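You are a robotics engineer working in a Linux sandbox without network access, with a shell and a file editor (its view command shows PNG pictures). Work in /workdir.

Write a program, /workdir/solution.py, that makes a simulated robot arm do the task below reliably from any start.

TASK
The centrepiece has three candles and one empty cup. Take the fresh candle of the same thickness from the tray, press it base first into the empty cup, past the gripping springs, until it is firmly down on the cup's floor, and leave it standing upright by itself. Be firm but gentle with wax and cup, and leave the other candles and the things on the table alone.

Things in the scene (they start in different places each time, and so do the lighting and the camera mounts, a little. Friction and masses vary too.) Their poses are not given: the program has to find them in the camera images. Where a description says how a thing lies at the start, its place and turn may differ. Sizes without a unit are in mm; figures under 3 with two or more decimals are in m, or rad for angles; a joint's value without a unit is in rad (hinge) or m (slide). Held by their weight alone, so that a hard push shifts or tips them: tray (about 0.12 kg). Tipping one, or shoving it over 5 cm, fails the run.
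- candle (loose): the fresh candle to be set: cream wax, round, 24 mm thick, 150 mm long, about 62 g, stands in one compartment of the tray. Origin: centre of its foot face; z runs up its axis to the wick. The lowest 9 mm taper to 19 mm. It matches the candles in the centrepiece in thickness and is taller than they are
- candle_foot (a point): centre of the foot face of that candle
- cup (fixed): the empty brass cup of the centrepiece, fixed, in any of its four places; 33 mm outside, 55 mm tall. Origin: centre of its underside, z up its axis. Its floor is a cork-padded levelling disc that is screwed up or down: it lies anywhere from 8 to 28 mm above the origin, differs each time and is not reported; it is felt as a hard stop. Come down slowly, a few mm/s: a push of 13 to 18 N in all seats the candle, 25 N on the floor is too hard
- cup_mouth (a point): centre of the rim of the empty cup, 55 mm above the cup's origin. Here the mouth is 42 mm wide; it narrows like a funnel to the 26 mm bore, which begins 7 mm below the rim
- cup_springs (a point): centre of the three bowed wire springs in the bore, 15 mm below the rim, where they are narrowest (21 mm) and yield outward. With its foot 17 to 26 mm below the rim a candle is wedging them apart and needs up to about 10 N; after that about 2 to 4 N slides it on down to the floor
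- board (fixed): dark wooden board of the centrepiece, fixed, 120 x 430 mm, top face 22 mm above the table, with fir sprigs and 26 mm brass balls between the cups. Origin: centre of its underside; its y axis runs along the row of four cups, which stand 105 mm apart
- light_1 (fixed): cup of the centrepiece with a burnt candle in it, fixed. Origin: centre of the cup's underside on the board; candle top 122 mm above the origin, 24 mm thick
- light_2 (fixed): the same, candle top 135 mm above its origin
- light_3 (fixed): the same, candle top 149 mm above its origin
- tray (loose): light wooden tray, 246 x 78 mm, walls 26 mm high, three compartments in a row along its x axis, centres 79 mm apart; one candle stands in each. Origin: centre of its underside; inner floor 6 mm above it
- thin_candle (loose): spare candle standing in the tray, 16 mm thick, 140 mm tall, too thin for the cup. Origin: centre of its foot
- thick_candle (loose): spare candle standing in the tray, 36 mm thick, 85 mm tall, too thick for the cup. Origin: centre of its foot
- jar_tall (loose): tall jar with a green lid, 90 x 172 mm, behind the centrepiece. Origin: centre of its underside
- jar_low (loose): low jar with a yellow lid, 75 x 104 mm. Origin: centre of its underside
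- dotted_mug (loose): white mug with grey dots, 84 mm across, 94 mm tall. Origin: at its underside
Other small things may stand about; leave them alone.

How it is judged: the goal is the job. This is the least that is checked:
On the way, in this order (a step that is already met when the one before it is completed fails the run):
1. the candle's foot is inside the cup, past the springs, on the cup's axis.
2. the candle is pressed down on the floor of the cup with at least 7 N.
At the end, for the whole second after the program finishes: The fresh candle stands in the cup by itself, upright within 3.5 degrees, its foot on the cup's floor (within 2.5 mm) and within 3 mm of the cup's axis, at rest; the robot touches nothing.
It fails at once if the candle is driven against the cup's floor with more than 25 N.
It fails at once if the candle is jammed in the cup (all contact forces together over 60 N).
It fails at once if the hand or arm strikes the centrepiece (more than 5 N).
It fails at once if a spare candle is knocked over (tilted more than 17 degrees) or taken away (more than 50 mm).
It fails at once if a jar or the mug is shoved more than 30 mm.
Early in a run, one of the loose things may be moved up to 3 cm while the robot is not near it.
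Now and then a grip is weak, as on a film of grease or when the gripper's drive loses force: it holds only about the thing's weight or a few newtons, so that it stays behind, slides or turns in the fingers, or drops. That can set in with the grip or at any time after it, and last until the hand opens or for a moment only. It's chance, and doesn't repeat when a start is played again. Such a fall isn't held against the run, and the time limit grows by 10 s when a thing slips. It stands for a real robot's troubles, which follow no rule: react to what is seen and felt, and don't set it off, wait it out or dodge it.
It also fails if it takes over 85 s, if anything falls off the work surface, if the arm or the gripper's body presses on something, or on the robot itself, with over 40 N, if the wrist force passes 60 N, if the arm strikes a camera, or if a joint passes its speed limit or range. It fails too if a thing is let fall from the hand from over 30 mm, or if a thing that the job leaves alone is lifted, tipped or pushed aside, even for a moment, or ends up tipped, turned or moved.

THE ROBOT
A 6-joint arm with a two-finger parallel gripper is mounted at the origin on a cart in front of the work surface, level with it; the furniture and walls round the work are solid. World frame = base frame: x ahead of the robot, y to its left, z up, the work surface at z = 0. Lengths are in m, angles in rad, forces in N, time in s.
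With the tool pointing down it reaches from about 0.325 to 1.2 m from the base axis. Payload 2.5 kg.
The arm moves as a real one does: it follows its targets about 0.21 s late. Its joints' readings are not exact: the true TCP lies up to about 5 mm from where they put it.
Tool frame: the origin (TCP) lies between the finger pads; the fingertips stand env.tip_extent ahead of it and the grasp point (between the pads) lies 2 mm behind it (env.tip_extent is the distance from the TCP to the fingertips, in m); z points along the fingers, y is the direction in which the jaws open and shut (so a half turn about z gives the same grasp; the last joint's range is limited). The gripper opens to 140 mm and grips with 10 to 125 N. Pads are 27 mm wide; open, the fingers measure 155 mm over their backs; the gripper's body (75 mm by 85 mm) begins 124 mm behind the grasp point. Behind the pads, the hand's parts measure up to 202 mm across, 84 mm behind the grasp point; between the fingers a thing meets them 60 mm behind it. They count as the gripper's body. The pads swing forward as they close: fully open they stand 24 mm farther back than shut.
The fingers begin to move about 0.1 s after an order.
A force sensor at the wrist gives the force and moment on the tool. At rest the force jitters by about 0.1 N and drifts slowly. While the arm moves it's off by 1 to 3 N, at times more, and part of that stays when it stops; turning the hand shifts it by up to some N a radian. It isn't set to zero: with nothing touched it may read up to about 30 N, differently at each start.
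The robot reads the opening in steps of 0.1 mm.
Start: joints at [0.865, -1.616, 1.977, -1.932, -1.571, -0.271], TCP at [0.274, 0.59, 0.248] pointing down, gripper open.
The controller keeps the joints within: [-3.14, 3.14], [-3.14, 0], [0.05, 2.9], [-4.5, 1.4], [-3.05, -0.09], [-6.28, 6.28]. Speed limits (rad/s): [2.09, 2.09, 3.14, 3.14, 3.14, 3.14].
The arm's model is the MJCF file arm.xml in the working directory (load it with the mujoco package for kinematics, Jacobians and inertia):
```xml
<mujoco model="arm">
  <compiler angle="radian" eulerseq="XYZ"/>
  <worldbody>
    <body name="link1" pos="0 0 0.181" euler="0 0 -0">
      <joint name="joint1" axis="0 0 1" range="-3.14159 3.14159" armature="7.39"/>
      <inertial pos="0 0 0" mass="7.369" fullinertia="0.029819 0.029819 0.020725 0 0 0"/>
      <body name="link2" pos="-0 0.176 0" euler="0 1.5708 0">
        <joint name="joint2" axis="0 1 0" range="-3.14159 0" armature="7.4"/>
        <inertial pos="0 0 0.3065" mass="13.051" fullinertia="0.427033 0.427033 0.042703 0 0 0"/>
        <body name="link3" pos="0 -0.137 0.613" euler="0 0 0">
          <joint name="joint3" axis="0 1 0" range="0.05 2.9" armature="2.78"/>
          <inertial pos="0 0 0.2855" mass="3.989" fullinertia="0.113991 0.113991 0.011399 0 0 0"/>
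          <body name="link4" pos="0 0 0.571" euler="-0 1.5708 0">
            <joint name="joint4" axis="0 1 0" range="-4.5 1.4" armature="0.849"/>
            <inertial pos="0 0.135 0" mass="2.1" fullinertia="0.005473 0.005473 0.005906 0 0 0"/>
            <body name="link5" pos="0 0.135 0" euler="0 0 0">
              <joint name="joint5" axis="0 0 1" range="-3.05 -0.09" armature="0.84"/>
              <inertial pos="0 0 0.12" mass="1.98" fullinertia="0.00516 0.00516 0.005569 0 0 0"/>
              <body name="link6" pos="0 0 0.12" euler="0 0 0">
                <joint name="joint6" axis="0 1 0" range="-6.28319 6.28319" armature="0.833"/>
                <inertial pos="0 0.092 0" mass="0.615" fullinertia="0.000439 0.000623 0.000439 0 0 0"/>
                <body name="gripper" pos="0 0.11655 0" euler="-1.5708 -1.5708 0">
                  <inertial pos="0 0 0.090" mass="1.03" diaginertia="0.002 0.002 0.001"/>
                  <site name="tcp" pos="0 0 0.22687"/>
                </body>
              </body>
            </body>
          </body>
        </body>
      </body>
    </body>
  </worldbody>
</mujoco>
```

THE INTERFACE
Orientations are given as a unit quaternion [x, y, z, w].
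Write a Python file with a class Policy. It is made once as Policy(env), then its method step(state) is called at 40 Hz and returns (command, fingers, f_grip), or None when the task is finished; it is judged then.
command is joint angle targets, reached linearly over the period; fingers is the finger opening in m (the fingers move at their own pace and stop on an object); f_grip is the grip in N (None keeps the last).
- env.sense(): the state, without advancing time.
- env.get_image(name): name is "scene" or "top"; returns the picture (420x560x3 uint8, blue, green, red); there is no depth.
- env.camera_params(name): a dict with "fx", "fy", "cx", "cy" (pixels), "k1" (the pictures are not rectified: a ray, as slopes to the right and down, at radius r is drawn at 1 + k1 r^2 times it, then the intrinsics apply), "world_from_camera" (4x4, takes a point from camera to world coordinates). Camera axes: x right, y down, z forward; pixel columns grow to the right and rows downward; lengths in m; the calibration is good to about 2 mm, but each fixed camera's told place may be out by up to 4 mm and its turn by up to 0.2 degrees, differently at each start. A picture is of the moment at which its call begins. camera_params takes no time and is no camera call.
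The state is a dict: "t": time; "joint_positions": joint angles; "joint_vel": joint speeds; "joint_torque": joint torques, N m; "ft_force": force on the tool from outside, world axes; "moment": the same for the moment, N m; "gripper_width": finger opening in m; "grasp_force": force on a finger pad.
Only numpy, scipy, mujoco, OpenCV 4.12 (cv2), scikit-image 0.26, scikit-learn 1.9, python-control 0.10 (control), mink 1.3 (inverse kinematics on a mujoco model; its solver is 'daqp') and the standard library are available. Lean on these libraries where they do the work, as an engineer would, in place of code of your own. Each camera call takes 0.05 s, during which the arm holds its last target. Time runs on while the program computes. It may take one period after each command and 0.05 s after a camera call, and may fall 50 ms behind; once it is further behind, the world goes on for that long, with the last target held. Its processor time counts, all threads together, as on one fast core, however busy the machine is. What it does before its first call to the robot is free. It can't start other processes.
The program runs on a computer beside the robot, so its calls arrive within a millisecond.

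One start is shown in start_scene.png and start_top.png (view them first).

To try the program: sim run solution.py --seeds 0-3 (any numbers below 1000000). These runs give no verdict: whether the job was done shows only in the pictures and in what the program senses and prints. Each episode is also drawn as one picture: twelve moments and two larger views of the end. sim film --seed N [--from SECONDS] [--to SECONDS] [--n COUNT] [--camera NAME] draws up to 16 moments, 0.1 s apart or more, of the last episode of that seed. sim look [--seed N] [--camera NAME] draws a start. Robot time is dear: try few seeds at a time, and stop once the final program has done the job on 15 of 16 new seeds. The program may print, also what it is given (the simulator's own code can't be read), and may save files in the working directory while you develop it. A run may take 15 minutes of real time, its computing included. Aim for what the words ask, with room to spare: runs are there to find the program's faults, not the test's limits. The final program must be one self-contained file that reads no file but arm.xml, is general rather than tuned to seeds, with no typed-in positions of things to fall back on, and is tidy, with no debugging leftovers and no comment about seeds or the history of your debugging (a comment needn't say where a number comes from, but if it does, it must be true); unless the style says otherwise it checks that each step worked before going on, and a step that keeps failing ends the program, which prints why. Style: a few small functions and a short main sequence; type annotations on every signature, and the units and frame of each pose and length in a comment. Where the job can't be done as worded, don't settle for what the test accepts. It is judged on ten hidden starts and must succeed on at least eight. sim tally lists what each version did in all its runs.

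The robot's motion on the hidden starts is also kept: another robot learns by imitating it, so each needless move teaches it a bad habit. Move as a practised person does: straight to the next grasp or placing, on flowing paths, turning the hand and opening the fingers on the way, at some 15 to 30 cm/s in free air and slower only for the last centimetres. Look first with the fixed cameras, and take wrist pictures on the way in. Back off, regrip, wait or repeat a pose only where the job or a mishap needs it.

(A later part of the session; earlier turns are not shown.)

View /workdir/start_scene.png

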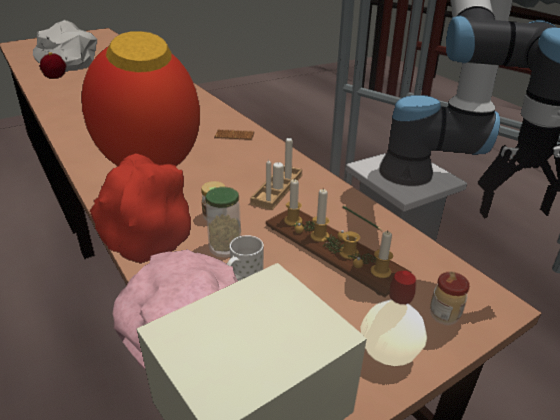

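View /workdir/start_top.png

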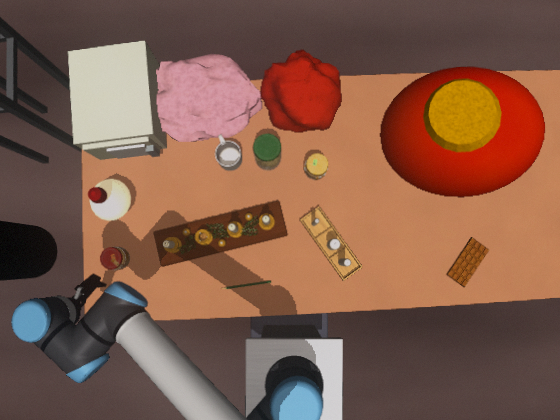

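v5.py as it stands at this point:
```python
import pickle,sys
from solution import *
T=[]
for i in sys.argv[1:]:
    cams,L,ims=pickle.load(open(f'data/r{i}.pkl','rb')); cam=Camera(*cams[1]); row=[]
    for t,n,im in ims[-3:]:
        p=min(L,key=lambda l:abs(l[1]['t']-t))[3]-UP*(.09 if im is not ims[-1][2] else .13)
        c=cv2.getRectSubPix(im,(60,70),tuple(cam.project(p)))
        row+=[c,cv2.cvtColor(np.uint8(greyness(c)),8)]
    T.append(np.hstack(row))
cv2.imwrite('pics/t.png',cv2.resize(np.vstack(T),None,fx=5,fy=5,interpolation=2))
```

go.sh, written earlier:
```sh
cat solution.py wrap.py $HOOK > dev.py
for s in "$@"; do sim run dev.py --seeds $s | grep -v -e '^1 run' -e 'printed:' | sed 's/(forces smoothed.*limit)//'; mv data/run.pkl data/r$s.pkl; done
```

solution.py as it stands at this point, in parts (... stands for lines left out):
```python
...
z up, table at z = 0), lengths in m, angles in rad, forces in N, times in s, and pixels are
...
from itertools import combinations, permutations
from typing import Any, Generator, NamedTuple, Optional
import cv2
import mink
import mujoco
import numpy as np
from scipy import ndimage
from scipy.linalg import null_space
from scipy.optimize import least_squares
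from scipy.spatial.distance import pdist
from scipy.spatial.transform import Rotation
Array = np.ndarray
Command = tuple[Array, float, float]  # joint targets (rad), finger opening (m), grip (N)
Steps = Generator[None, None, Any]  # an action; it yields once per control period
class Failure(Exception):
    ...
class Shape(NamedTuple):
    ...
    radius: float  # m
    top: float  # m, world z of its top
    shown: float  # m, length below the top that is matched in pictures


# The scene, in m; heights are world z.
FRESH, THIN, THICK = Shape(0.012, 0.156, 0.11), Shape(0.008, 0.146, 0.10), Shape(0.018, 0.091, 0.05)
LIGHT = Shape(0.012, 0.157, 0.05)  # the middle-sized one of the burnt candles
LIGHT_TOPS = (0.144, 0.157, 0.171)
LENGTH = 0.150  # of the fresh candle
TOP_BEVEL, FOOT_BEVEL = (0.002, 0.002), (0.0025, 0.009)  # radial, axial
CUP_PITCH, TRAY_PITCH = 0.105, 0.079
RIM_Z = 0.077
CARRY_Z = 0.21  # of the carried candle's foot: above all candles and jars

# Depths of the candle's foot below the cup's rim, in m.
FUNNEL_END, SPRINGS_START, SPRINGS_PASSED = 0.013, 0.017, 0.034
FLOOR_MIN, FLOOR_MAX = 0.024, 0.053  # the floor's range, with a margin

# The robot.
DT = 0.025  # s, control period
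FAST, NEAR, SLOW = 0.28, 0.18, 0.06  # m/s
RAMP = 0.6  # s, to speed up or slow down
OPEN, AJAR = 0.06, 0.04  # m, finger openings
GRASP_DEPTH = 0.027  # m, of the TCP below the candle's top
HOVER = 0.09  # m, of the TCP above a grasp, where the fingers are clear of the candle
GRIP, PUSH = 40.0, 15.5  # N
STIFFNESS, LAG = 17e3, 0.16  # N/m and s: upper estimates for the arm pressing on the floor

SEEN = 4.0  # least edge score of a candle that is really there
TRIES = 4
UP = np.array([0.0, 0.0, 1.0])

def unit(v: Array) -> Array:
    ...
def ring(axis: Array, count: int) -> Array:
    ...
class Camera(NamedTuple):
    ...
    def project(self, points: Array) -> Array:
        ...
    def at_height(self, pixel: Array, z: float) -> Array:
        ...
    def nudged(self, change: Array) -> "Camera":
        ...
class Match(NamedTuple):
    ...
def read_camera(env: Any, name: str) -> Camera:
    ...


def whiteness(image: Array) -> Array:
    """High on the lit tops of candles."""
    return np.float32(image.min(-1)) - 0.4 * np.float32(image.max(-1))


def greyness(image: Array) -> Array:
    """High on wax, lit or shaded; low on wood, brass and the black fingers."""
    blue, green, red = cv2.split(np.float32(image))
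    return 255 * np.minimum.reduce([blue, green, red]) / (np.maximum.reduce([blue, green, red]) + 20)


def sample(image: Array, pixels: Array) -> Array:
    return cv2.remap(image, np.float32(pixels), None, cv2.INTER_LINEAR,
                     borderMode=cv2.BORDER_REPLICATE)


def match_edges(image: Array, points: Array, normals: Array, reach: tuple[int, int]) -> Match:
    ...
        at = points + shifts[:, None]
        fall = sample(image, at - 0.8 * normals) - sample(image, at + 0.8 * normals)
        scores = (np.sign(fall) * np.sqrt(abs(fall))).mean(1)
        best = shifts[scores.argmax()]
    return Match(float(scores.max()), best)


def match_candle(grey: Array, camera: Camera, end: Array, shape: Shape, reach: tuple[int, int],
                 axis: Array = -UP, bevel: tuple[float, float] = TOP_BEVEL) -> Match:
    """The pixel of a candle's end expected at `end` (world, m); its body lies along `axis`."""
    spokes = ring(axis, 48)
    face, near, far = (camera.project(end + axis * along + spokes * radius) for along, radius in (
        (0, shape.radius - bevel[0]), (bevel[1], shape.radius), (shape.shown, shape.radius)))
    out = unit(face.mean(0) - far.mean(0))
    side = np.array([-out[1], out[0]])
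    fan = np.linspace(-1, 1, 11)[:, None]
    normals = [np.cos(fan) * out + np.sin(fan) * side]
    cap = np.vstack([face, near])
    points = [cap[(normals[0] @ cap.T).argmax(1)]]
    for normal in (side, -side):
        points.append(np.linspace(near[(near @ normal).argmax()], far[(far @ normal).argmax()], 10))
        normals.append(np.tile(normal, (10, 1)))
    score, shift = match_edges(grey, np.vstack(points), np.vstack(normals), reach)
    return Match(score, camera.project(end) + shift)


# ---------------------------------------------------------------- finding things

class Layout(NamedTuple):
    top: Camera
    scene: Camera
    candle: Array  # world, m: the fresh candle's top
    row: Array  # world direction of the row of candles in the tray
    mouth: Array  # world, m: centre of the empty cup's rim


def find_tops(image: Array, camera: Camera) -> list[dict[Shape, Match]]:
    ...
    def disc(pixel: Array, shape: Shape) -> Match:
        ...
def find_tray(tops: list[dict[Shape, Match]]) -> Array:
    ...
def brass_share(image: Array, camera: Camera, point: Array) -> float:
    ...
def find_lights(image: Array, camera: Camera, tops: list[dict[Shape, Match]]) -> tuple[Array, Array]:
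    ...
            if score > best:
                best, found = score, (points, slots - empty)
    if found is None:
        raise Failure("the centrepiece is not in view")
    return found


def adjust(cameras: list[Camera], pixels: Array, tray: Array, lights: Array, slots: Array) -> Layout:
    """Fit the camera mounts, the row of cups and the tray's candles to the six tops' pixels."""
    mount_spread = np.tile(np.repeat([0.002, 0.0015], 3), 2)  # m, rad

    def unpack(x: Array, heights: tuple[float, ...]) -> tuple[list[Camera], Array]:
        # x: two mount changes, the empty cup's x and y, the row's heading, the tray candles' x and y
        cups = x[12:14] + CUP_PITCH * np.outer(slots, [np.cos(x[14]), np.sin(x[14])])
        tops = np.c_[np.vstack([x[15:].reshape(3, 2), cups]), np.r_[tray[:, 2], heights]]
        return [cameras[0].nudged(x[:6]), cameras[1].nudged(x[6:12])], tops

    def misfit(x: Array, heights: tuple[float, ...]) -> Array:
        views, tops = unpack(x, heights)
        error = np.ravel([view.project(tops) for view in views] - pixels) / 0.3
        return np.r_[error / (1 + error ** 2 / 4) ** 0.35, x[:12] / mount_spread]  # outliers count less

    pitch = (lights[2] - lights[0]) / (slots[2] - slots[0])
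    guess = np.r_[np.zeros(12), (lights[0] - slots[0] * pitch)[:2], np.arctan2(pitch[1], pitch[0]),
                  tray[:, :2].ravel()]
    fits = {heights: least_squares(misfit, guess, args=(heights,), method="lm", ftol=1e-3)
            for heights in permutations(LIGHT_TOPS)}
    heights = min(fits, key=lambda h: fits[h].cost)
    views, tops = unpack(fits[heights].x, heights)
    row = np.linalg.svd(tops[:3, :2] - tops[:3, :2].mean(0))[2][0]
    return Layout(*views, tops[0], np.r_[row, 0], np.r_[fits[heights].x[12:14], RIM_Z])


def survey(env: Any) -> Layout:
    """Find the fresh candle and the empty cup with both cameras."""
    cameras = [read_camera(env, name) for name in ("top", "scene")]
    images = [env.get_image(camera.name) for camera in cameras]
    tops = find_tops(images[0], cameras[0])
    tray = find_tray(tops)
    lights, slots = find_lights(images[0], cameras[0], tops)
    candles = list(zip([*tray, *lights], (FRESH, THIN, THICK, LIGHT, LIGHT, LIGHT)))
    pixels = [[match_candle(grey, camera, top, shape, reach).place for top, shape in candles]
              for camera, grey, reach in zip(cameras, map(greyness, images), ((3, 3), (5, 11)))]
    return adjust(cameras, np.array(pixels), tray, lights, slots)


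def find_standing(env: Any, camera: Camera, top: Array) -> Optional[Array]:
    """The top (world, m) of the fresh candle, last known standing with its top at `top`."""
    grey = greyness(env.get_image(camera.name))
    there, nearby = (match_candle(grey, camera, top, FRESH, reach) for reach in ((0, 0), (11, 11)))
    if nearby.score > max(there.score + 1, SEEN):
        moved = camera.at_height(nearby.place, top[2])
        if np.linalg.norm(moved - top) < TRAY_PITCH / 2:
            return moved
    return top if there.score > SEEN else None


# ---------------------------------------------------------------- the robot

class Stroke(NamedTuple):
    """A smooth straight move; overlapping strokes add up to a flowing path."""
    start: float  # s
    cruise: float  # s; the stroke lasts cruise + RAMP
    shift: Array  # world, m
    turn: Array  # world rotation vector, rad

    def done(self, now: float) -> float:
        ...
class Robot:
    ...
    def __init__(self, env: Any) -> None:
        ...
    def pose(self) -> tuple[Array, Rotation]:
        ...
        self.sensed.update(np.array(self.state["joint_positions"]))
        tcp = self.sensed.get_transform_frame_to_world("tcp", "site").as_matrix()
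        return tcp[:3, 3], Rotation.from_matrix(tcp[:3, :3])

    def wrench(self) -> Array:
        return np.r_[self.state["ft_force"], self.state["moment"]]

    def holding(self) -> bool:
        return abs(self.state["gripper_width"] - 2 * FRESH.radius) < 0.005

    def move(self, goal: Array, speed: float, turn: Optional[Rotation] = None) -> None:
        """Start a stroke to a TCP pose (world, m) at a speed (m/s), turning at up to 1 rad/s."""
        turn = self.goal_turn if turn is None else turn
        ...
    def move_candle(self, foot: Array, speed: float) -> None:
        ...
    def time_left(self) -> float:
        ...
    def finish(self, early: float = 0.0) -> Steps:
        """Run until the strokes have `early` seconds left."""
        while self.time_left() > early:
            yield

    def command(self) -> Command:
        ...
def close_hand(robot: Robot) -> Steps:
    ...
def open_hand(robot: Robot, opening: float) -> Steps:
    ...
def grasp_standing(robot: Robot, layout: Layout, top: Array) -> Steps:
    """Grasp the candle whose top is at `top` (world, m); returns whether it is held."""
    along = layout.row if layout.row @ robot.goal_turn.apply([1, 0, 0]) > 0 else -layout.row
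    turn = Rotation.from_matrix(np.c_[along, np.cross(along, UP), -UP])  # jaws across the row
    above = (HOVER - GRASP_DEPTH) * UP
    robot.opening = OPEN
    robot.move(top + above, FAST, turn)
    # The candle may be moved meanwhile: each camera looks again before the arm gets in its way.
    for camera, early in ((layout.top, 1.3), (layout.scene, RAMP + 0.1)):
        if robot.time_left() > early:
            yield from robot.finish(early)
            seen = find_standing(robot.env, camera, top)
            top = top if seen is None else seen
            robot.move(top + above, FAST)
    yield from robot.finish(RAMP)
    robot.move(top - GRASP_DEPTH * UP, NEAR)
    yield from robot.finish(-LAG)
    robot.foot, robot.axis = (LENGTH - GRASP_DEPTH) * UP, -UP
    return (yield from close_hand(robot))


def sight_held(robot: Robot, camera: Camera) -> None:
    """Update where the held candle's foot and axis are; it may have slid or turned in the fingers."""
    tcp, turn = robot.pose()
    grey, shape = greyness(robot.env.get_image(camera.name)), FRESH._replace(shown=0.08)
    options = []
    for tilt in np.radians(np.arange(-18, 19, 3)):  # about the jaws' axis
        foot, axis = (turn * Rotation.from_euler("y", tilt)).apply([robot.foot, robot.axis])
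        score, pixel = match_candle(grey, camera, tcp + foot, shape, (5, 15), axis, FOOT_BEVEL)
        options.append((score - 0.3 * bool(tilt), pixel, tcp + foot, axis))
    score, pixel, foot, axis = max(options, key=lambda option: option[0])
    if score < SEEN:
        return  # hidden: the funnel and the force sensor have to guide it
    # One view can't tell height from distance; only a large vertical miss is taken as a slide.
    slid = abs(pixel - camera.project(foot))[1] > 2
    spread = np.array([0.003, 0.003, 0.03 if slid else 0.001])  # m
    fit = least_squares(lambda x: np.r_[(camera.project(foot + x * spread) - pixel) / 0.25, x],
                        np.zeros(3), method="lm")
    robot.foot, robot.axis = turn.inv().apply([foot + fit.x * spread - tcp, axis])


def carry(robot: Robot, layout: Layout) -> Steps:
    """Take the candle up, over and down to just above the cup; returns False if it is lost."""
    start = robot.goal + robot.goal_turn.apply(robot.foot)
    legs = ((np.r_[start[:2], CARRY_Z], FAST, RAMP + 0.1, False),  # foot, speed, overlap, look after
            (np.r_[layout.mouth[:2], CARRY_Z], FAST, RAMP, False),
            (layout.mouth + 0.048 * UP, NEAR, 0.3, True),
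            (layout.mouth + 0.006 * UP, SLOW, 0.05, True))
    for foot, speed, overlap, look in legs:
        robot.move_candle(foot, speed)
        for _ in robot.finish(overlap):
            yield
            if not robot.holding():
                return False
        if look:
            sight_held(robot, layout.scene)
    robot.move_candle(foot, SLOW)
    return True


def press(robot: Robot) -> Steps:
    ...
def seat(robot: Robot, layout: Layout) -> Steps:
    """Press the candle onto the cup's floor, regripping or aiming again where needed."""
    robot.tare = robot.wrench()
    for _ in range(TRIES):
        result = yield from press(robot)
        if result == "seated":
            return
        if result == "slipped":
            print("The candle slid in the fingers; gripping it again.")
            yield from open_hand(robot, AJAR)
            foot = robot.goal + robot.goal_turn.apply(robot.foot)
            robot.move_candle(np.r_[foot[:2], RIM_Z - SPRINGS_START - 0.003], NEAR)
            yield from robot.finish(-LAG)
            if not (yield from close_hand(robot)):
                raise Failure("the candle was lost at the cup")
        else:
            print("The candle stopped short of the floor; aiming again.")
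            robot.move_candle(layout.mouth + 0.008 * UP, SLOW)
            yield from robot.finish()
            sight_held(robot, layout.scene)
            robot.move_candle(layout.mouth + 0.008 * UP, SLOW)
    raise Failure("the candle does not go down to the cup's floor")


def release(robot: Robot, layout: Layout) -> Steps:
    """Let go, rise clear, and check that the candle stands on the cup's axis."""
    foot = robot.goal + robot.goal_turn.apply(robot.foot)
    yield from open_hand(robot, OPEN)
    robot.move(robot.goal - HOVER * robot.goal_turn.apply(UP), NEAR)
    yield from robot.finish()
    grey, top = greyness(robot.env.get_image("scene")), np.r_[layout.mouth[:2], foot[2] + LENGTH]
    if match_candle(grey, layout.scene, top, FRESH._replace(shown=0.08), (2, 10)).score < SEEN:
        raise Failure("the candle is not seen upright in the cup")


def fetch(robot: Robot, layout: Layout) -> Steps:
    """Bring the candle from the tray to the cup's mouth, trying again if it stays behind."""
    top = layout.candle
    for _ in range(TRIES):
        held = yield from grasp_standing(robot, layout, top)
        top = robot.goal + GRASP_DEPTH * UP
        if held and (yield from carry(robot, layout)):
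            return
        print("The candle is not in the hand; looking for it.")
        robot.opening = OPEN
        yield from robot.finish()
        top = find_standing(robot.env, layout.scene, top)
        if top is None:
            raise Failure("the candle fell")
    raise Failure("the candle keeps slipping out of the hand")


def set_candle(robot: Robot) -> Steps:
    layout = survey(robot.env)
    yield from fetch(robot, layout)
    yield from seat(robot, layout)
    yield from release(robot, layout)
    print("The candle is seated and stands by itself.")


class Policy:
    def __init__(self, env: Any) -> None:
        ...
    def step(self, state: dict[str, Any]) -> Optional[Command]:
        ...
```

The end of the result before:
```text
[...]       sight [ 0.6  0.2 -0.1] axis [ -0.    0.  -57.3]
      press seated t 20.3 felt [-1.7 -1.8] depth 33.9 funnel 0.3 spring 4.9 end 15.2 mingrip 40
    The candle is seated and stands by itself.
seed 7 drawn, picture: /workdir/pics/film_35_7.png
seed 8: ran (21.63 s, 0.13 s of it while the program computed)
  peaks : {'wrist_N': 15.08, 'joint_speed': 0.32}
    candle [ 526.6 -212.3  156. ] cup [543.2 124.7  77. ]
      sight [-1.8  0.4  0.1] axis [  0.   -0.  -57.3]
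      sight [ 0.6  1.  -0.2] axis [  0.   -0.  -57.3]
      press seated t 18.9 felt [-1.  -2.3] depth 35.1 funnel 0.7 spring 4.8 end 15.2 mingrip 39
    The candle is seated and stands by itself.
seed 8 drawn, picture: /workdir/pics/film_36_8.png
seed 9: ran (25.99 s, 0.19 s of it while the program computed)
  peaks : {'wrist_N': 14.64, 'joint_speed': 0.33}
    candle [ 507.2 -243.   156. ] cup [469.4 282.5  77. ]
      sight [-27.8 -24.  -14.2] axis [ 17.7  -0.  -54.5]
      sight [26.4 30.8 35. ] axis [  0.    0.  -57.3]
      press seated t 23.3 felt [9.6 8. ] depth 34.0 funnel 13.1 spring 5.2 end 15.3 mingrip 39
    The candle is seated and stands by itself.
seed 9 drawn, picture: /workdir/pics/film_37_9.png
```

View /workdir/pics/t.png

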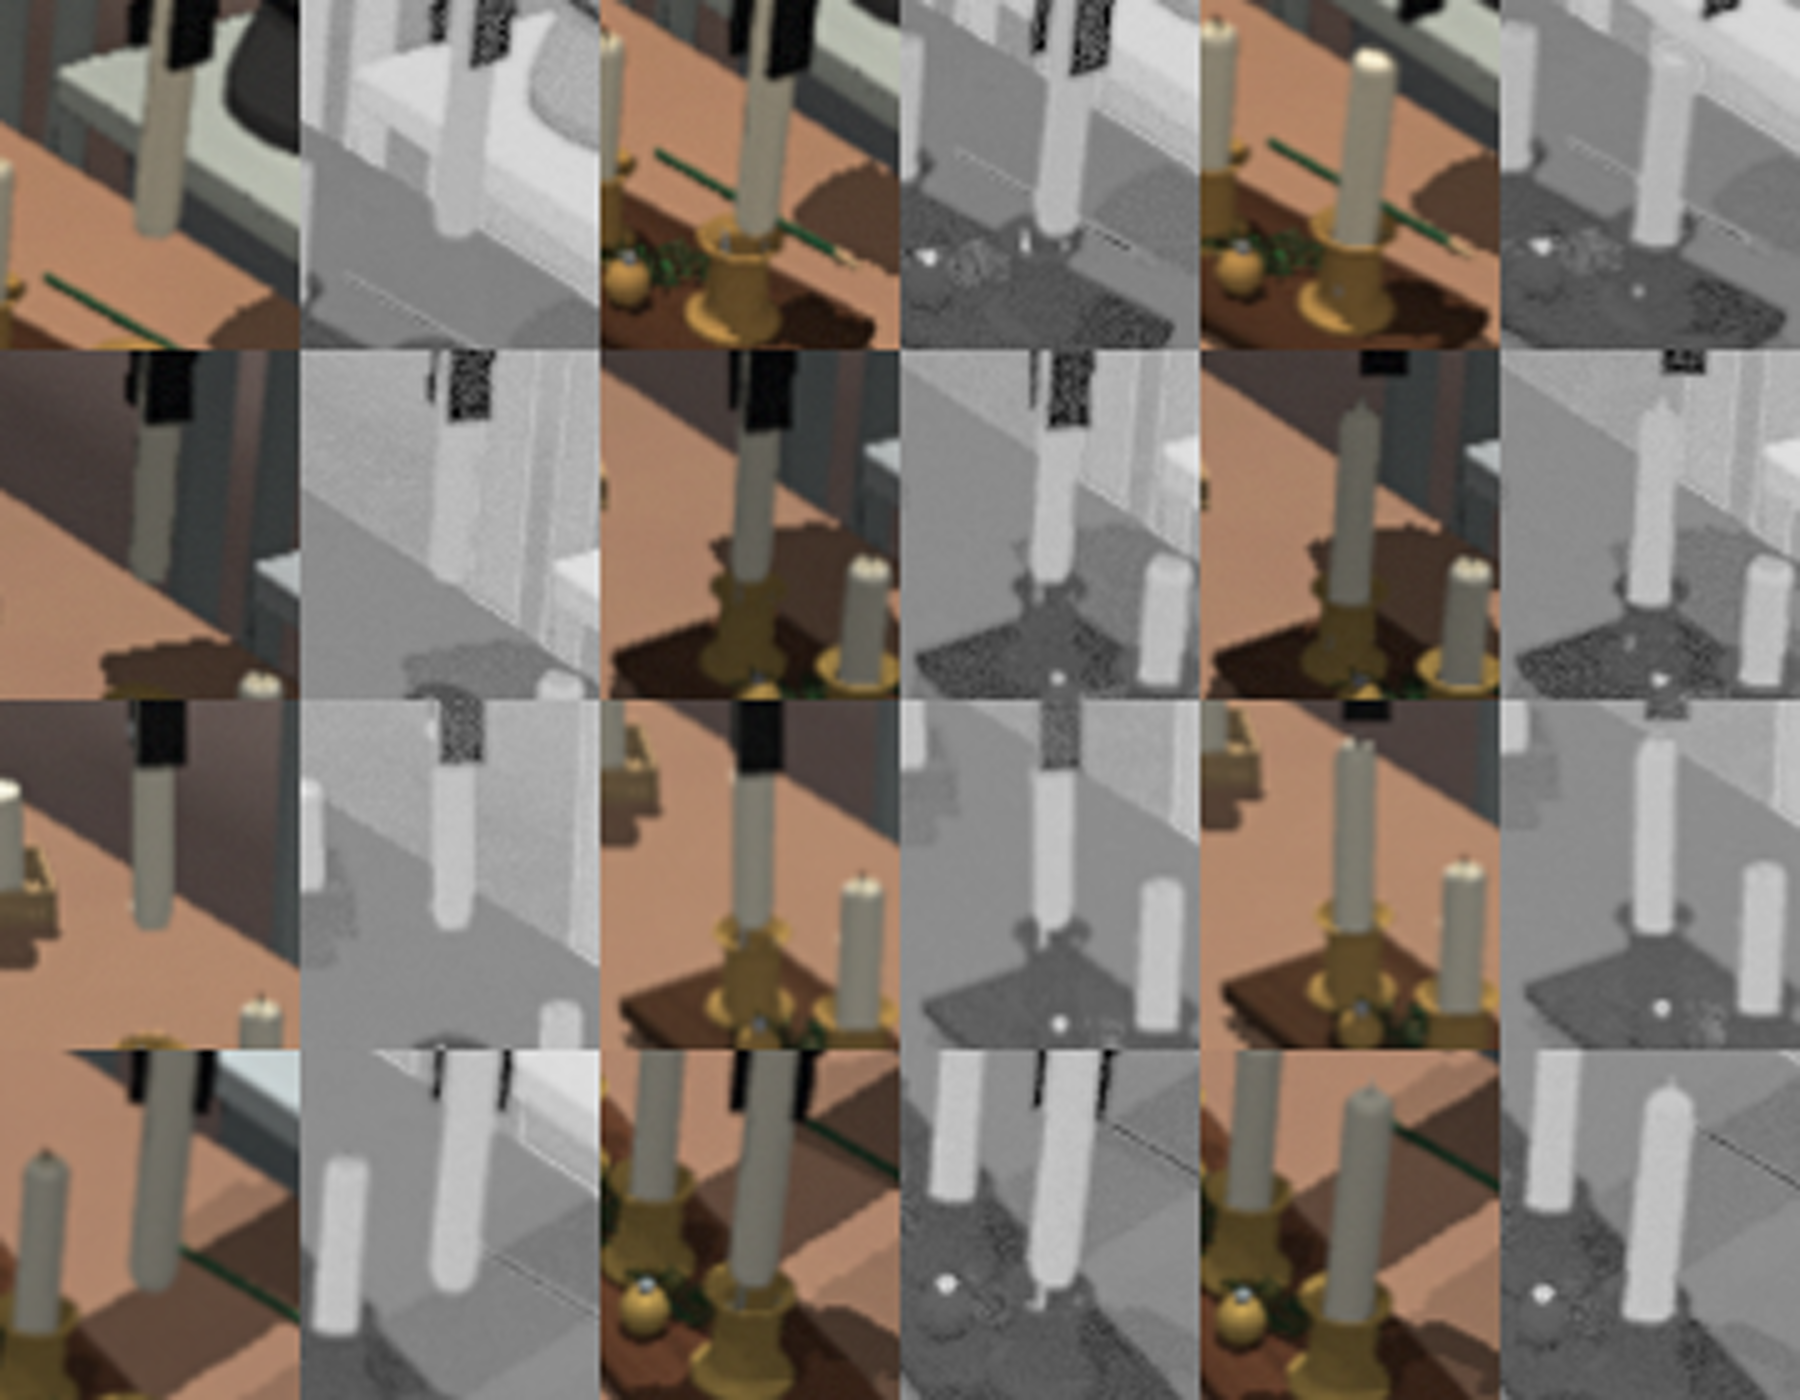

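```bash
cd /workdir; cat > v5.py <<'E'
import pickle,sys
from solution import *
np.set_printoptions(precision=1,suppress=True,linewidth=200)
def hue(im):
    im=np.float32(im); return 255*im/(im.max(-1,keepdims=True)+20)
T=[]
for i in sys.argv[1:]:
    cams,L,ims=pickle.load(open(f'data/r{i}.pkl','rb')); cam=Camera(*cams[1]); row=[]
    m=mujoco.MjModel.from_xml_path('arm.xml');c=mink.Configuration(m)
    for t,n,im in ims[-3:-1]:
        l=min(L,key=lambda l:abs(l[1]['t']-t));p=l[3]; c.update(l[1]['joint_positions']); R=Rotation.from_matrix(c.get_transform_frame_to_world('tcp','site').as_matrix()[:3,:3])
        ch=np.linalg.norm(hue(im)-hue(ims[1][2]),axis=-1)
        o=[]
        for a in np.radians(np.arange(-18,19,3)):
            f,ax=(R*Rotation.from_euler('y',a)).apply([UP*.123,-UP]); s,px=match_candle(ch,cam,p+f,FRESH._replace(shown=.085),(5,15),ax,FOOT_BEVEL);o.append((s,px-cam.project(p+f)))
        print(i,np.array([a[0] for a in o]),o[6][1])
        at=tuple(cam.project(p-UP*.09))
        row+=[cv2.getRectSubPix(im,(60,70),at),cv2.cvtColor(cv2.getRectSubPix(np.uint8(np.clip(ch*2,0,255)),(60,70),at),8)]
    T.append(np.hstack(row))
cv2.imwrite('pics/t.png',cv2.resize(np.hstack([np.vstack(T[:5]),np.vstack(T[5:])]),None,fx=4,fy=4,interpolation=2))
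E
python3 v5.py 1 3 20 13 4 5 6 7 8 9; sim film --seed 4 --from 4.5 --to 9 --n 12
python3 - <<'E'
import pickle
c,L,i=pickle.load(open('/workdir/data/r4.pkl','rb'))
for l in L[::3]:
    if 4.3<l[1]['t']<8.6: print(round(l[1]['t'],2),l[3].round(3),round(l[1]['gripper_width']*1e3,1),round(l[1]['grasp_force'],1),round(l[1]['ft_force'][2]-L[0][1]['ft_force'][2],1))
E
```

View /workdir/pics/t.png

```text
1 [3.5 3.9 4.  4.5 5.1 5.7 5.9 5.7 5.  4.1 2.9 1.8 1.9] [ 2.  -0.3]
1 [3.6 4.4 4.9 5.5 6.2 6.9 7.2 7.  6.4 5.4 3.  2.5 2.3] [ 2.2 -0.2]
3 [2.8 3.  3.3 3.9 4.6 5.5 5.7 6.2 6.5 5.2 3.8 2.3 1.7] [0.5 0. ]
3 [2.5 2.6 4.1 4.2 4.7 5.7 6.2 6.5 6.7 5.6 4.  3.6 2.8] [0.5 0.2]
20 [1.6 1.9 3.6 5.2 5.8 6.2 6.8 6.6 5.7 4.5 3.6 2.2 2. ] [ 0.5 -1.2]
20 [1.8 2.2 3.3 5.  5.9 7.1 7.6 7.4 6.6 5.3 3.9 2.5 2.4] [ 0.7 -1. ]
13 [6.5 6.5 6.6 6.6 6.6 6.7 6.7 6.7 6.6 6.6 6.3 5.8 5.8] [ 1.7 -1.2]
13 [6.4 6.5 6.6 6.6 6.6 6.6 6.6 6.6 6.6 6.5 6.3 5.9 5.7] [ 1.5 -0.8]
4 [3.4 4.  4.5 5.1 5.8 6.3 6.4 6.  5.4 4.4 3.6 3.  1.9] [ 1.  -0.5]
4 [4.5 4.9 5.1 5.8 6.6 7.1 7.1 6.8 6.1 5.2 4.5 3.7 2.9] [ 1.3 -0.2]
5 [4.7 4.9 5.2 5.4 5.6 5.8 5.8 5.8 5.6 5.5 5.2 4.6 4.4] [ 1.2 -1.7]
5 [5.  5.2 5.6 5.8 5.9 5.9 6.1 6.  5.7 5.6 5.4 5.1 4.9] [ 1.  -1.2]
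6 [1.6 1.8 3.2 4.3 5.3 6.6 7.  6.5 5.4 4.4 3.1 1.9 1.4] [ 0.  -0.7]
6 [1.5 2.2 3.3 4.3 5.3 6.5 7.  6.7 5.8 4.9 3.4 3.  2.4] [ 0.3 -1.2]
7 [2.  2.1 2.5 2.9 3.3 4.3 4.9 4.4 3.2 2.3 2.4 2.3 1.7] [ 1.5 -0.5]
7 [1.4 2.1 2.3 4.6 4.7 5.3 6.  5.6 4.8 3.5 2.3 1.9 1.7] [1.5 0. ]
8 [1.8 3.  3.7 3.9 4.7 5.4 5.6 4.9 4.8 4.2 2.3 2.1 2. ] [ 0.5 -0.4]
8 [1.9 2.7 3.6 4.3 5.1 6.  6.2 5.8 4.7 3.8 2.6 2.1 1.8] [0.8 0. ]
9 [5.  5.4 5.6 5.9 6.1 6.2 6.2 6.2 6.2 6.  5.8 5.5 4.9] [ 1.7 -1.8]
9 [6.6 6.9 7.1 7.2 7.4 7.5 7.5 7.4 7.2 7.  6.7 6.4 6. ] [ 1.7 -0.7]
picture: /workdir/pics/part_0_4.png
4.35 [ 0.67  -0.203  0.152] 60.0 0.0 -1.0
4.42 [ 0.67  -0.203  0.144] 60.0 0.0 -0.4
4.5 [ 0.67  -0.203  0.138] 60.0 0.0 -0.8
4.58 [ 0.67  -0.203  0.134] 60.0 0.0 -0.3
4.65 [ 0.67  -0.203  0.132] 60.0 0.0 -0.3
4.72 [ 0.67  -0.203  0.13 ] 60.0 0.0 -0.2
4.8 [ 0.67  -0.203  0.13 ] 60.0 0.0 0.1
4.88 [ 0.67  -0.203  0.129] 50.1 0.0 0.2
4.95 [ 0.67  -0.203  0.129] 31.3 0.0 0.1
5.03 [ 0.67  -0.204  0.129] 22.3 39.2 2.9
5.1 [ 0.67  -0.204  0.129] 22.3 39.2 2.9
5.17 [ 0.67  -0.204  0.129] 22.3 39.4 2.0
5.25 [ 0.67  -0.204  0.129] 23.4 12.0 -0.8
5.33 [ 0.67  -0.203  0.13 ] 23.7 0.4 -0.4
5.4 [ 0.67  -0.203  0.131] 23.7 0.7 -0.8
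5.47 [ 0.67  -0.203  0.135] 23.7 1.3 -1.6
5.55 [ 0.67  -0.203  0.142] 23.7 1.3 -1.4
5.62 [ 0.67  -0.203  0.153] 23.7 1.3 -1.2
5.7 [ 0.67  -0.204  0.167] 23.5 1.3 -0.2
5.78 [ 0.671 -0.204  0.183] 4.5 0.0 0.4
5.85 [ 0.671 -0.204  0.202] 0.0 0.0 -0.6
5.92 [ 0.671 -0.204  0.221] 16.2 0.0 -0.7
6.0 [ 0.671 -0.204  0.242] 34.8 0.0 -0.1
6.08 [ 0.671 -0.204  0.261] 53.7 0.0 0.5
6.15 [ 0.671 -0.204  0.28 ] 60.0 0.0 -0.3
6.22 [ 0.671 -0.204  0.296] 60.0 0.0 1.0
6.3 [ 0.671 -0.204  0.309] 60.0 0.0 1.1
6.38 [ 0.671 -0.204  0.319] 60.0 0.0 0.7
6.45 [ 0.671 -0.204  0.325] 60.0 0.0 0.3
6.58 [ 0.67  -0.204  0.33 ] 60.0 0.0 0.1
6.65 [ 0.67  -0.204  0.332] 60.0 0.0 0.4
6.72 [ 0.67  -0.204  0.332] 60.0 0.0 0.4
6.8 [ 0.67  -0.204  0.33 ] 60.0 0.0 0.6
6.92 [ 0.67  -0.204  0.323] 60.0 0.0 1.3
7.0 [ 0.671 -0.204  0.314] 60.0 0.0 1.6
7.08 [ 0.671 -0.204  0.301] 60.0 0.0 1.0
7.15 [ 0.671 -0.204  0.285] 60.0 0.0 0.3
7.22 [ 0.671 -0.204  0.268] 60.0 0.0 -0.0
7.3 [ 0.671 -0.204  0.251] 60.0 0.0 0.5
7.38 [ 0.671 -0.204  0.234] 60.0 0.0 -0.6
7.45 [ 0.671 -0.204  0.218] 60.0 0.0 -0.3
7.53 [ 0.671 -0.204  0.203] 60.0 0.0 0.2
7.6 [ 0.671 -0.204  0.188] 60.0 0.0 0.6
7.67 [ 0.671 -0.204  0.175] 60.0 0.0 0.2
7.75 [ 0.671 -0.204  0.163] 60.0 0.0 -0.5
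7.83 [ 0.67  -0.204  0.152] 60.0 0.0 -0.6
7.9 [ 0.67  -0.204  0.144] 60.0 0.0 -0.5
7.97 [ 0.67  -0.203  0.138] 60.0 0.0 -1.1
8.05 [ 0.67  -0.203  0.134] 60.0 0.0 -0.4
8.12 [ 0.67  -0.203  0.132] 60.0 0.0 -0.3
8.2 [ 0.67  -0.203  0.13 ] 60.0 0.0 -0.3
8.28 [ 0.67  -0.203  0.13 ] 60.0 0.0 0.0
8.35 [ 0.67  -0.203  0.129] 50.1 0.0 -0.2
8.43 [ 0.67  -0.203  0.129] 31.3 0.0 0.1
8.5 [ 0.67  -0.204  0.129] 22.3 38.9 2.0
8.57 [ 0.67  -0.204  0.129] 22.3 38.9 2.6
```

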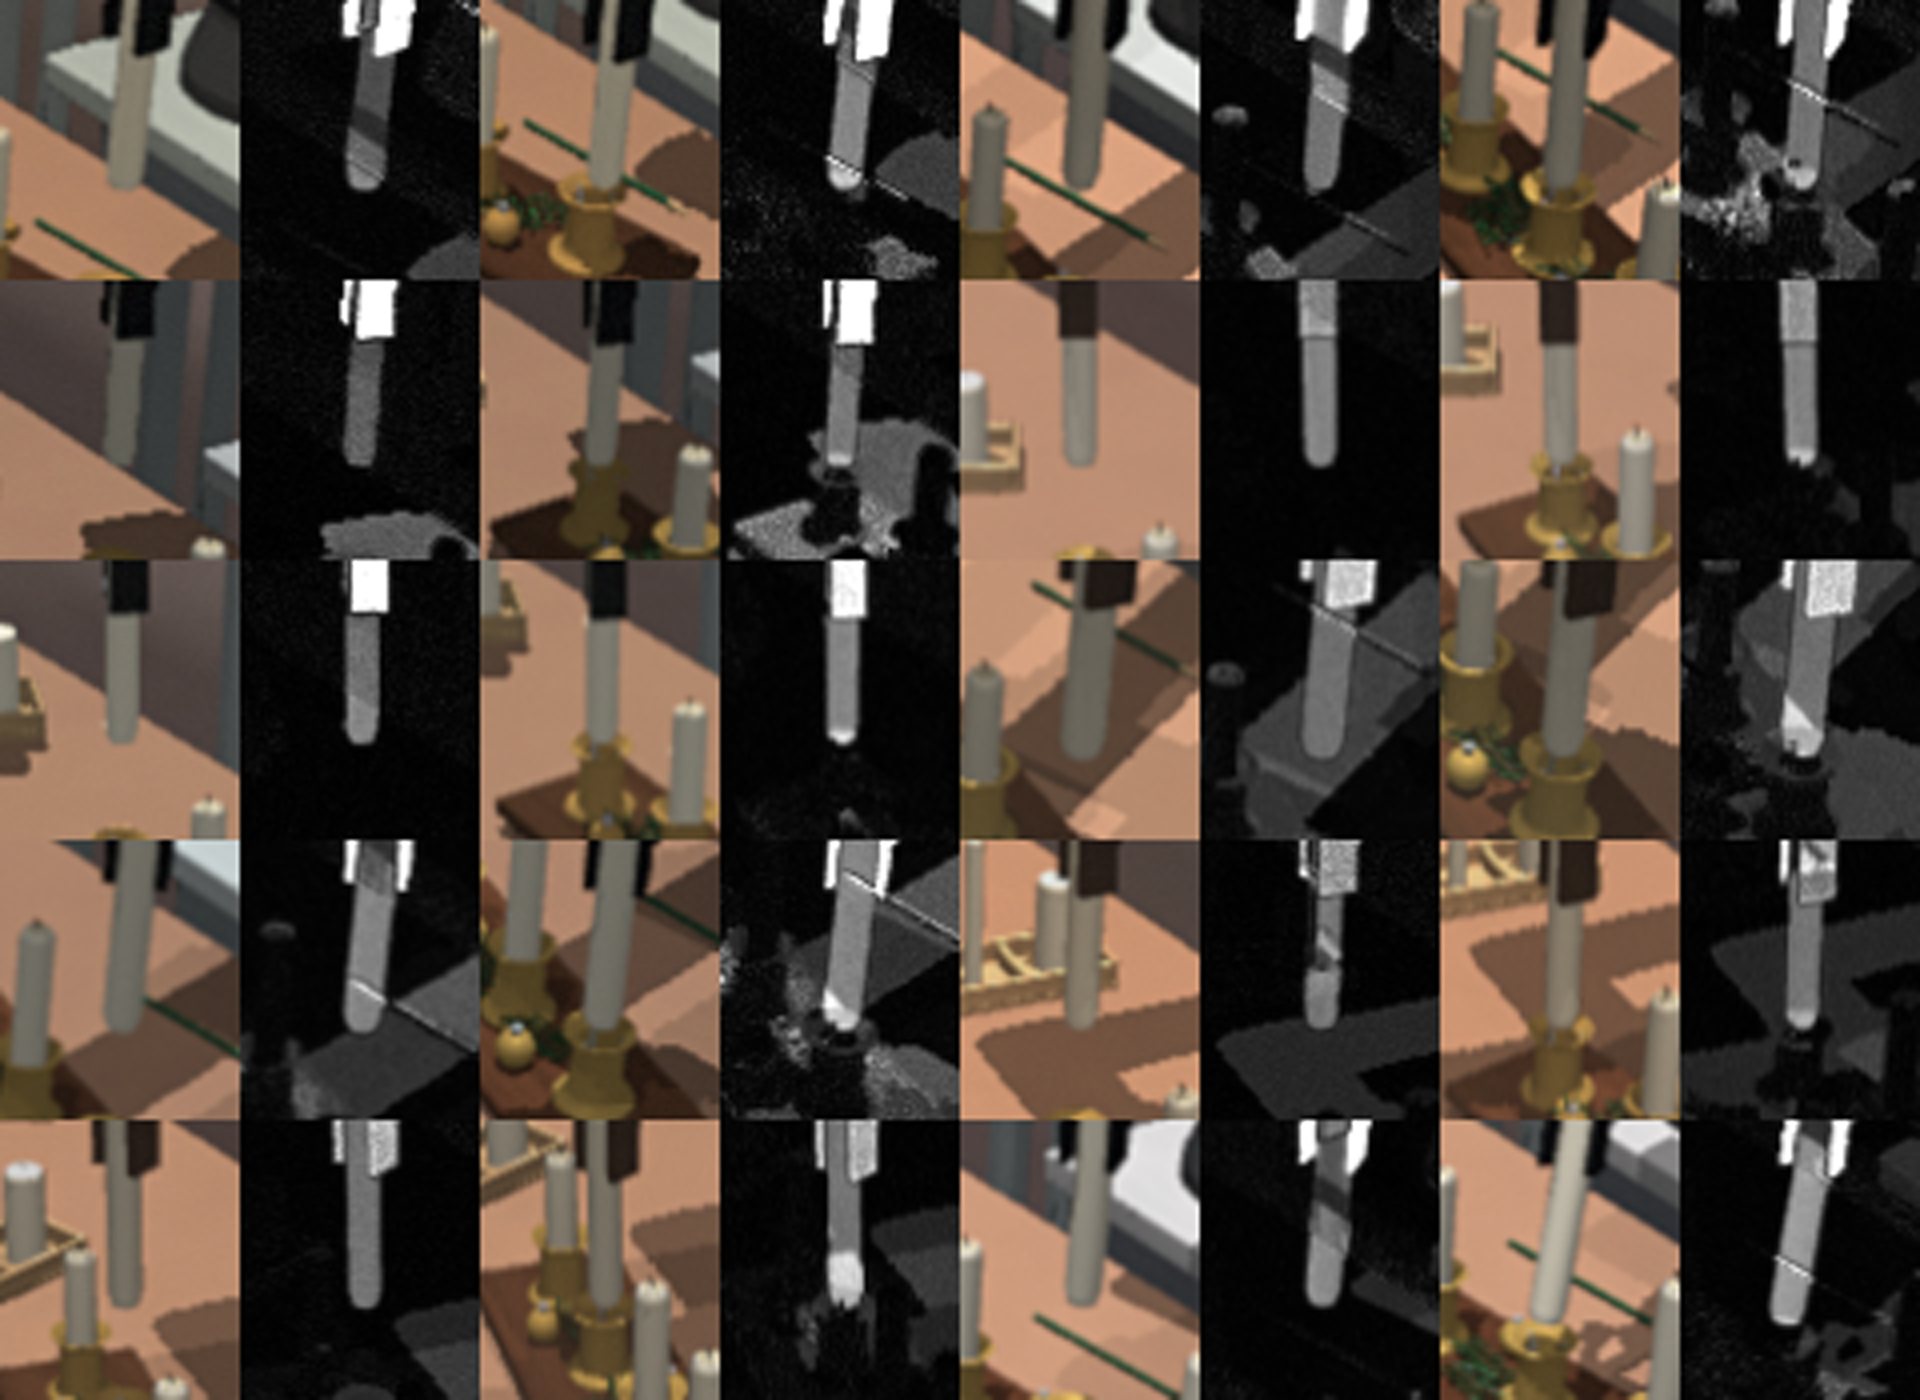

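```bash
cd /workdir; python3 - <<'E'
s=open('solution.py').read()
def rep(a,b):
    global s
    assert s.count(a)==1,(a,s.count(a)); s=s.replace(a,b)
def cut(a,b,new):
    global s
    s=s[:s.index(a)]+new+s[s.index(b):]
cut('def greyness','def sample','''def tint(image: Array) -> Array:
    """The picture's colours with most of the shading taken out, as three planes."""
    planes = np.float32(cv2.split(image))
    return 255 * planes / (planes.max(0) + 20)


def greyness(image: Array) -> Array:
    """High on wax, lit or shaded; low on wood, brass and the black fingers."""
    return tint(image).min(0)


''')
rep('def match_candle(grey: Array,','def match_candle(image: Array,')
rep('match_edges(grey, np.vstack','match_edges(image, np.vstack')
rep('''    mouth: Array  # world, m: centre of the empty cup's rim
''','''    mouth: Array  # world, m: centre of the empty cup's rim
    backdrop: Array  # tint of the first scene picture
''')
rep('''def adjust(cameras: list[Camera], pixels: Array, tray: Array, lights: Array, slots: Array) -> Layout:
    """Fit the camera mounts, the row of cups and the tray's candles to the six tops' pixels."""''',
'''def adjust(cameras: list[Camera], pixels: Array, tray: Array, lights: Array,
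           slots: Array) -> tuple[list[Camera], Array, Array]:
    """Fit the cameras, the tray's tops and the cup's mouth (world, m) to the six tops' pixels."""''')
rep('''    row = np.linalg.svd(tops[:3, :2] - tops[:3, :2].mean(0))[2][0]
    return Layout(*views, tops[0], np.r_[row, 0], np.r_[fits[heights].x[12:14], RIM_Z])
''','''    return views, tops[:3], np.r_[fits[heights].x[12:14], RIM_Z]
''')
rep('''    return adjust(cameras, np.array(pixels), tray, lights, slots)
''','''    cameras, tray, mouth = adjust(cameras, np.array(pixels), tray, lights, slots)
    row = np.linalg.svd(tray[:, :2] - tray[:, :2].mean(0))[2][0]
    return Layout(*cameras, tray[0], np.r_[row, 0], mouth, tint(images[1]))
''')
rep('''    return top if there.score > SEEN else None
''','''    return top if there.score > SEEN else None


def scene_change(env: Any, layout: Layout) -> Array:
    """A new scene picture that is high where something has arrived since the survey."""
    return np.linalg.norm(tint(env.get_image("scene")) - layout.backdrop, axis=0)


def stands_in_cup(env: Any, layout: Layout, depth: float) -> bool:
    """Whether the candle is seen upright in the cup, its foot about `depth` (m) below the rim."""
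    top = layout.mouth + (LENGTH - depth) * UP
    return match_candle(scene_change(env, layout), layout.scene, top, AT_CUP, (2, 10)).score > SEEN
''')
rep('''LIGHT = Shape''','''AT_CUP = FRESH._replace(shown=0.08)  # the fingers or the cup hide more of it there
LIGHT = Shape''')
rep('''CUP_PITCH, TRAY_PITCH =''','''FOOT_UNSEEN = 0.0015  # the foot's outline is found this far short of its face
CUP_PITCH, TRAY_PITCH =''')
rep('''FUNNEL_END, SPRINGS_START, SPRINGS_PASSED = 0.013, 0.017, 0.034
FLOOR_MIN, FLOOR_MAX = 0.024, 0.053  # the floor's range, with a margin
''','''PAST_FUNNEL, IN_SPRINGS, PAST_SPRINGS, PAST_FLOOR = 0.013, 0.020, 0.034, 0.056
''')
rep('''GRIP, PUSH =''','''SENSOR_BACK = 0.33  # m, of the force sensor behind the TCP
GRIP, PUSH =''')
rep('''    def holding(self)''','''    def depth(self) -> float:
        """How far (m) the held candle's foot is below the cup's rim."""
        tcp, turn = self.pose()
        return RIM_Z - (tcp + turn.apply(self.foot))[2]

    def holding(self)''')
rep('''seconds left."""''','''seconds left; -LAG lets the arm catch up as well."""''')
cut('def sight_held','    if score < SEEN:','''def sight_held(robot: Robot, layout: Layout) -> None:
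    """Update where the held candle's foot and axis are; it may have slid or turned in the fingers."""
    tcp, turn = robot.pose()
    camera, change, options = layout.scene, scene_change(robot.env, layout), []
    for tilt in np.radians(np.arange(-18, 19, 3)):  # about the jaws' axis
        foot, axis = (turn * Rotation.from_euler("y", tilt)).apply([robot.foot, robot.axis])
        end = tcp + foot + FOOT_UNSEEN * axis
        score, pixel = match_candle(change, camera, end, AT_CUP, (5, 15), axis, FOOT_BEVEL)
        options.append((score - 1.2 * bool(tilt), pixel, end, axis))  # a tilt must fit clearly better
    score, pixel, end, axis = max(options, key=lambda option: option[0])
''')
rep('camera.project(foot))[1]','camera.project(end))[1]')
rep('camera.project(foot + x * spread)','camera.project(end + x * spread)')
rep('''    robot.foot, robot.axis = turn.inv().apply([foot + fit.x * spread - tcp, axis])''','''    foot = end + fit.x * spread - FOOT_UNSEEN * axis
    robot.foot, robot.axis = turn.inv().apply([foot - tcp, axis])''')
s=s.replace('sight_held(robot, layout.scene)','sight_held(robot, layout)')
cut('def press','def set_candle','''def give_way(robot: Robot, moment: Array, push: float, depth: float) -> tuple[Array, float]:
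    """The x, y velocity that centres the foot, and the top downward speed (world, m/s)."""
    # The moment shows the sideways force on the foot far more finely than the force reading.
    lever = robot.goal_turn.apply(robot.foot + [0, 0, SENSOR_BACK])  # m, from sensor to foot
    side = (np.array([moment[1], -moment[0]]) + lever[:2] * push) / lever[2]
    size = np.linalg.norm(side)
    caught = 0.0
    if depth < PAST_FUNNEL:  # wax sticks on the funnel: if it catches, go sideways rather than down
        caught = np.interp(push, [0.5, 1.2], [0, 0.95]) * np.interp(size, [0.06, 0.15], [0, 1])
    across = 0.003 * caught + 0.0012 * max(size - 0.05 - 0.015 * push ** 2, 0)
    return min(across, 0.005) * unit(side), 0.006 * (1 - caught)


def press(robot: Robot) -> Steps:
    """Feel the candle down the cup; returns "seated", "slipped" (in the fingers) or "blocked"."""
    push = peak = pending = 0.0  # smoothed push (N), its peak (N), travel (m) the arm still owes
    limit, firm = PAST_SPRINGS, 0.0  # depth (m) that means a slip; time (s) at the full push
    for _ in range(round(25 / DT)):
        depth, wrench = robot.depth(), robot.wrench() - robot.tare
        if depth < -0.002 and abs(wrench[2]) < 2:
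            robot.tare = robot.tare + 0.15 * wrench
        push += 0.3 * (wrench[2] - push)
        peak = max(peak, push) if depth > IN_SPRINGS else push
        if push < peak - 1.5 or push > PUSH / 2:  # the springs gave way, or the grip is sound
            limit = PAST_FLOOR
        firm = firm + DT if push > PUSH - 1.5 else 0.0
        if firm > 0.3:
            return "seated" if depth > IN_SPRINGS else "blocked"
        if depth > limit or not robot.holding():
            return "slipped"
        across, top_speed = give_way(robot, wrench[3:], push, depth)
        # Counting the travel still owed as force keeps the late arm from overshooting on the floor.
        down = np.clip(0.0025 * (PUSH - wrench[2] - STIFFNESS * pending), -0.005, top_speed)
        pending += DT * (down - pending / LAG)
        robot.goal = robot.goal + DT * np.r_[across, -down]
        yield
    return "blocked"


def regrip(robot: Robot) -> Steps:
    """Take a new hold of the candle while the cup keeps it standing."""
    yield from open_hand(robot, AJAR if robot.holding() else OPEN)
    robot.foot = np.r_[robot.foot[:2], LENGTH - GRASP_DEPTH]
    robot.move(np.r_[robot.goal[:2], RIM_Z - IN_SPRINGS + robot.foot[2]], NEAR)
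    yield from robot.finish(-LAG)
    robot.tare = robot.wrench()
    if not (yield from close_hand(robot)):
        raise Failure("the candle was lost at the cup")


def seat(robot: Robot, layout: Layout) -> Steps:
    """Press the candle onto the cup's floor, regripping or aiming again where needed."""
    robot.tare = robot.wrench()
    for _ in range(TRIES):
        result = yield from press(robot)
        if result == "seated":
            return
        if result == "slipped":
            print("The candle slid in the fingers; gripping it again.")
            yield from regrip(robot)
        else:
            print("The candle stopped short of the floor; aiming again.")
            robot.move_candle(layout.mouth + 0.008 * UP, SLOW)
            yield from robot.finish()
            sight_held(robot, layout)
            robot.move_candle(layout.mouth + 0.008 * UP, SLOW)
    raise Failure("the candle does not go down to the cup's floor")


def release(robot: Robot, layout: Layout) -> Steps:
    """Let go, rise clear, and check that the candle stands on the cup's axis."""
    depth = robot.depth()
    yield from open_hand(robot, OPEN)
    robot.move(robot.goal + HOVER * UP, NEAR)
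    yield from robot.finish()
    if not stands_in_cup(robot.env, layout, depth):
        raise Failure("the candle is not seen upright in the cup")


def fetch(robot: Robot, layout: Layout) -> Steps:
    """Bring the candle from the tray to the cup's mouth, trying again if it stays behind."""
    top = layout.candle
    for _ in range(TRIES):
        held = yield from grasp_standing(robot, layout, top)
        top = robot.goal + GRASP_DEPTH * UP
        if held and (yield from carry(robot, layout)):
            return
        print("The candle is not in the hand; looking for it.")
        robot.opening = OPEN
        yield from robot.finish()
        top = find_standing(robot.env, layout.scene, top)
        if top is None:
            if stands_in_cup(robot.env, layout, IN_SPRINGS):
                return
            raise Failure("the candle fell and stands neither in the tray nor in the cup")
    raise Failure("the candle keeps slipping out of the hand")


''')
rep('''        robot.opening = OPEN
        yield from robot.finish()
''','''        yield from open_hand(robot, OPEN)
        if not held:
            robot.move(robot.goal + HOVER * UP, NEAR)
        yield from robot.finish()
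''')
open('solution.py','w').write(s)
E
cat >> wrap.py <<'E'
_rl=release
def release(r,l):
    d=r.depth(); yield from _rl(r,l)
    if not globals().get('_CHECK'): return
    r.move(np.r_[0.3,0.62,0.28],FAST); yield from r.finish(0.3)
    top=l.mouth+(LENGTH-d)*UP
    px=[match_candle(greyness(r.env.get_image(c.name)),c,top,AT_CUP,(4,8)).place for c in (l.top,l.scene)]
    o=least_squares(lambda x:np.r_[l.top.project(top+x/1e3)-px[0],l.scene.project(top+x/1e3)-px[1]],np.zeros(3))
    print('  END top offset mm',o.x,'res',o.fun)
E
for k in a:0.012 b:0.030 c:-0.03; do cat > hook_${k%%:*}.py <<E
_CHECK=True
def _hook(r,c):
    if 'w' not in _G and r.holding() and np.linalg.norm((r.pose()[0]-_G['lay'].mouth)[:2])<.02 and r.depth()>${k##*:}: _G['w']=1
    if _G.get('w')==1:
        if c[1]>0.03: _G['w']=2
        else: return c[0],0.0242,c[2]
    return c
_sv2=survey
def survey(e):
    l=_sv2(e); return l._replace(candle=l.candle+[0.018,-0.022,0])
E
done
HOOK=hook_a.py bash go.sh 9 3; HOOK=hook_b.py bash go.sh 1;  HOOK=hook_c.py bash go.sh 10
```

```text
seed 9: ran (32.69 s, 0.19 s of it while the program computed)
  peaks : {'wrist_N': 15.27, 'joint_speed': 0.32}
    candle [ 507.2 -243.   156. ] cup [469.4 282.5  77. ]
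      relook top 2.8 [-18.7  22.3   0. ]
      sight [-5.4 -0.4  0.7] axis [  0.    0.  -57.3]
      sight [-0.   0.6 -0.1] axis [  0.    0.  -57.3]
      press slipped t 18.7 felt [ 0.3 -0.6] depth 33.9 funnel 2.1 spring 2.5 end 1.9 mingrip 0
    The candle slid in the fingers; gripping it again.
      press seated t 28.2 felt [ 0.2 -1.3] depth 51.4 funnel 0.0 spring 3.9 end 15.2 mingrip 21
      END top offset mm [ 0.9 -0.2 11.9] res [ 0. -0.  0.  0.]
    The candle is seated and stands by itself.
seed 9 drawn, picture: /workdir/pics/film_38_9.png
seed 3: ran (27.9 s, 0.12 s of it while the program computed)
  peaks : {'wrist_N': 15.57, 'joint_speed': 0.39}
    candle [ 391.9 -225.5  156. ] cup [416.   68.3  77. ]
      relook top 2.6 [-17.4  21.9   0. ]
      sight [-0.9  2.  -0.2] axis [  0.    0.  -57.3]
      sight [-0.4  0.2  0. ] axis [  0.    0.  -57.3]
      press slipped t 17.2 felt [0.4 1.5] depth 34.0 funnel 0.9 spring 0.9 end 0.7 mingrip 0
    The candle slid in the fingers; gripping it again.
      press seated t 22.8 felt [0.9 0.6] depth 34.6 funnel 0.0 spring 4.3 end 15.2 mingrip 39
      END top offset mm [1.2 0.2 0.4] res [-0.1  0.1 -0.1 -0. ]
    The candle is seated and stands by itself.
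seed 3 drawn, picture: /workdir/pics/film_39_3.png
seed 1: ran (38.34 s, 0.17 s of it while the program computed)
  peaks : {'wrist_N': 15.16, 'joint_speed': 0.44}
    candle [ 336.8 -295.6  156. ] cup [429.2 266.3  77. ]
      relook top 2.9 [-17.5  21.9   0. ]
      sight [-4.4  3.   0.1] axis [  0.    0.  -57.3]
      sight [-0.3  0.9 -0.1] axis [  0.    0.  -57.3]
      press slipped t 23.8 felt [-0.4 -1.4] depth 56.0 funnel 0.6 spring 5.3 end 1.4 mingrip 0
    The candle slid in the fingers; gripping it again.
      press slipped t 28.5 felt [ 0.  -0.5] depth 33.9 funnel 0.0 spring 1.8 end 1.6 mingrip 12
    The candle slid in the fingers; gripping it again.
      press seated t 33.9 felt [-0.2 -0.3] depth 34.0 funnel 0.0 spring 1.7 end 15.0 mingrip 6
      END top offset mm [  1.    0.7 -10.3] res [ 0.2 -0.3  0.3  0. ]
    The candle is seated and stands by itself.
seed 1 drawn, picture: /workdir/pics/film_40_1.png
seed 10: ran (31.03 s, 0.13 s of it while the program computed)
  peaks : {'wrist_N': 15.47, 'joint_speed': 0.28}
    candle [ 575.5 -129.9  156. ] cup [632.7 345.   77. ]
      relook top 2.5 [-18.1  22.4   0. ]
      sight [-4.5  3.   0. ] axis [ -0.    0.  -57.3]
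      sight [-0.1  1.1 -0.1] axis [  0.    0.  -57.3]
      press slipped t 18.0 felt [ 0.2 -0.5] depth 34.0 funnel 0.4 spring 2.6 end 1.8 mingrip 0
    The candle slid in the fingers; gripping it again.
      press seated t 26.3 felt [-0.3 -0. ] depth 45.5 funnel 0.0 spring 4.6 end 15.0 mingrip 39
      END top offset mm [ 0.8 -0.8  1.6] res [ 0. -0.  0.  0.]
    The candle is seated and stands by itself.
seed 10 drawn, picture: /workdir/pics/film_41_10.png
```

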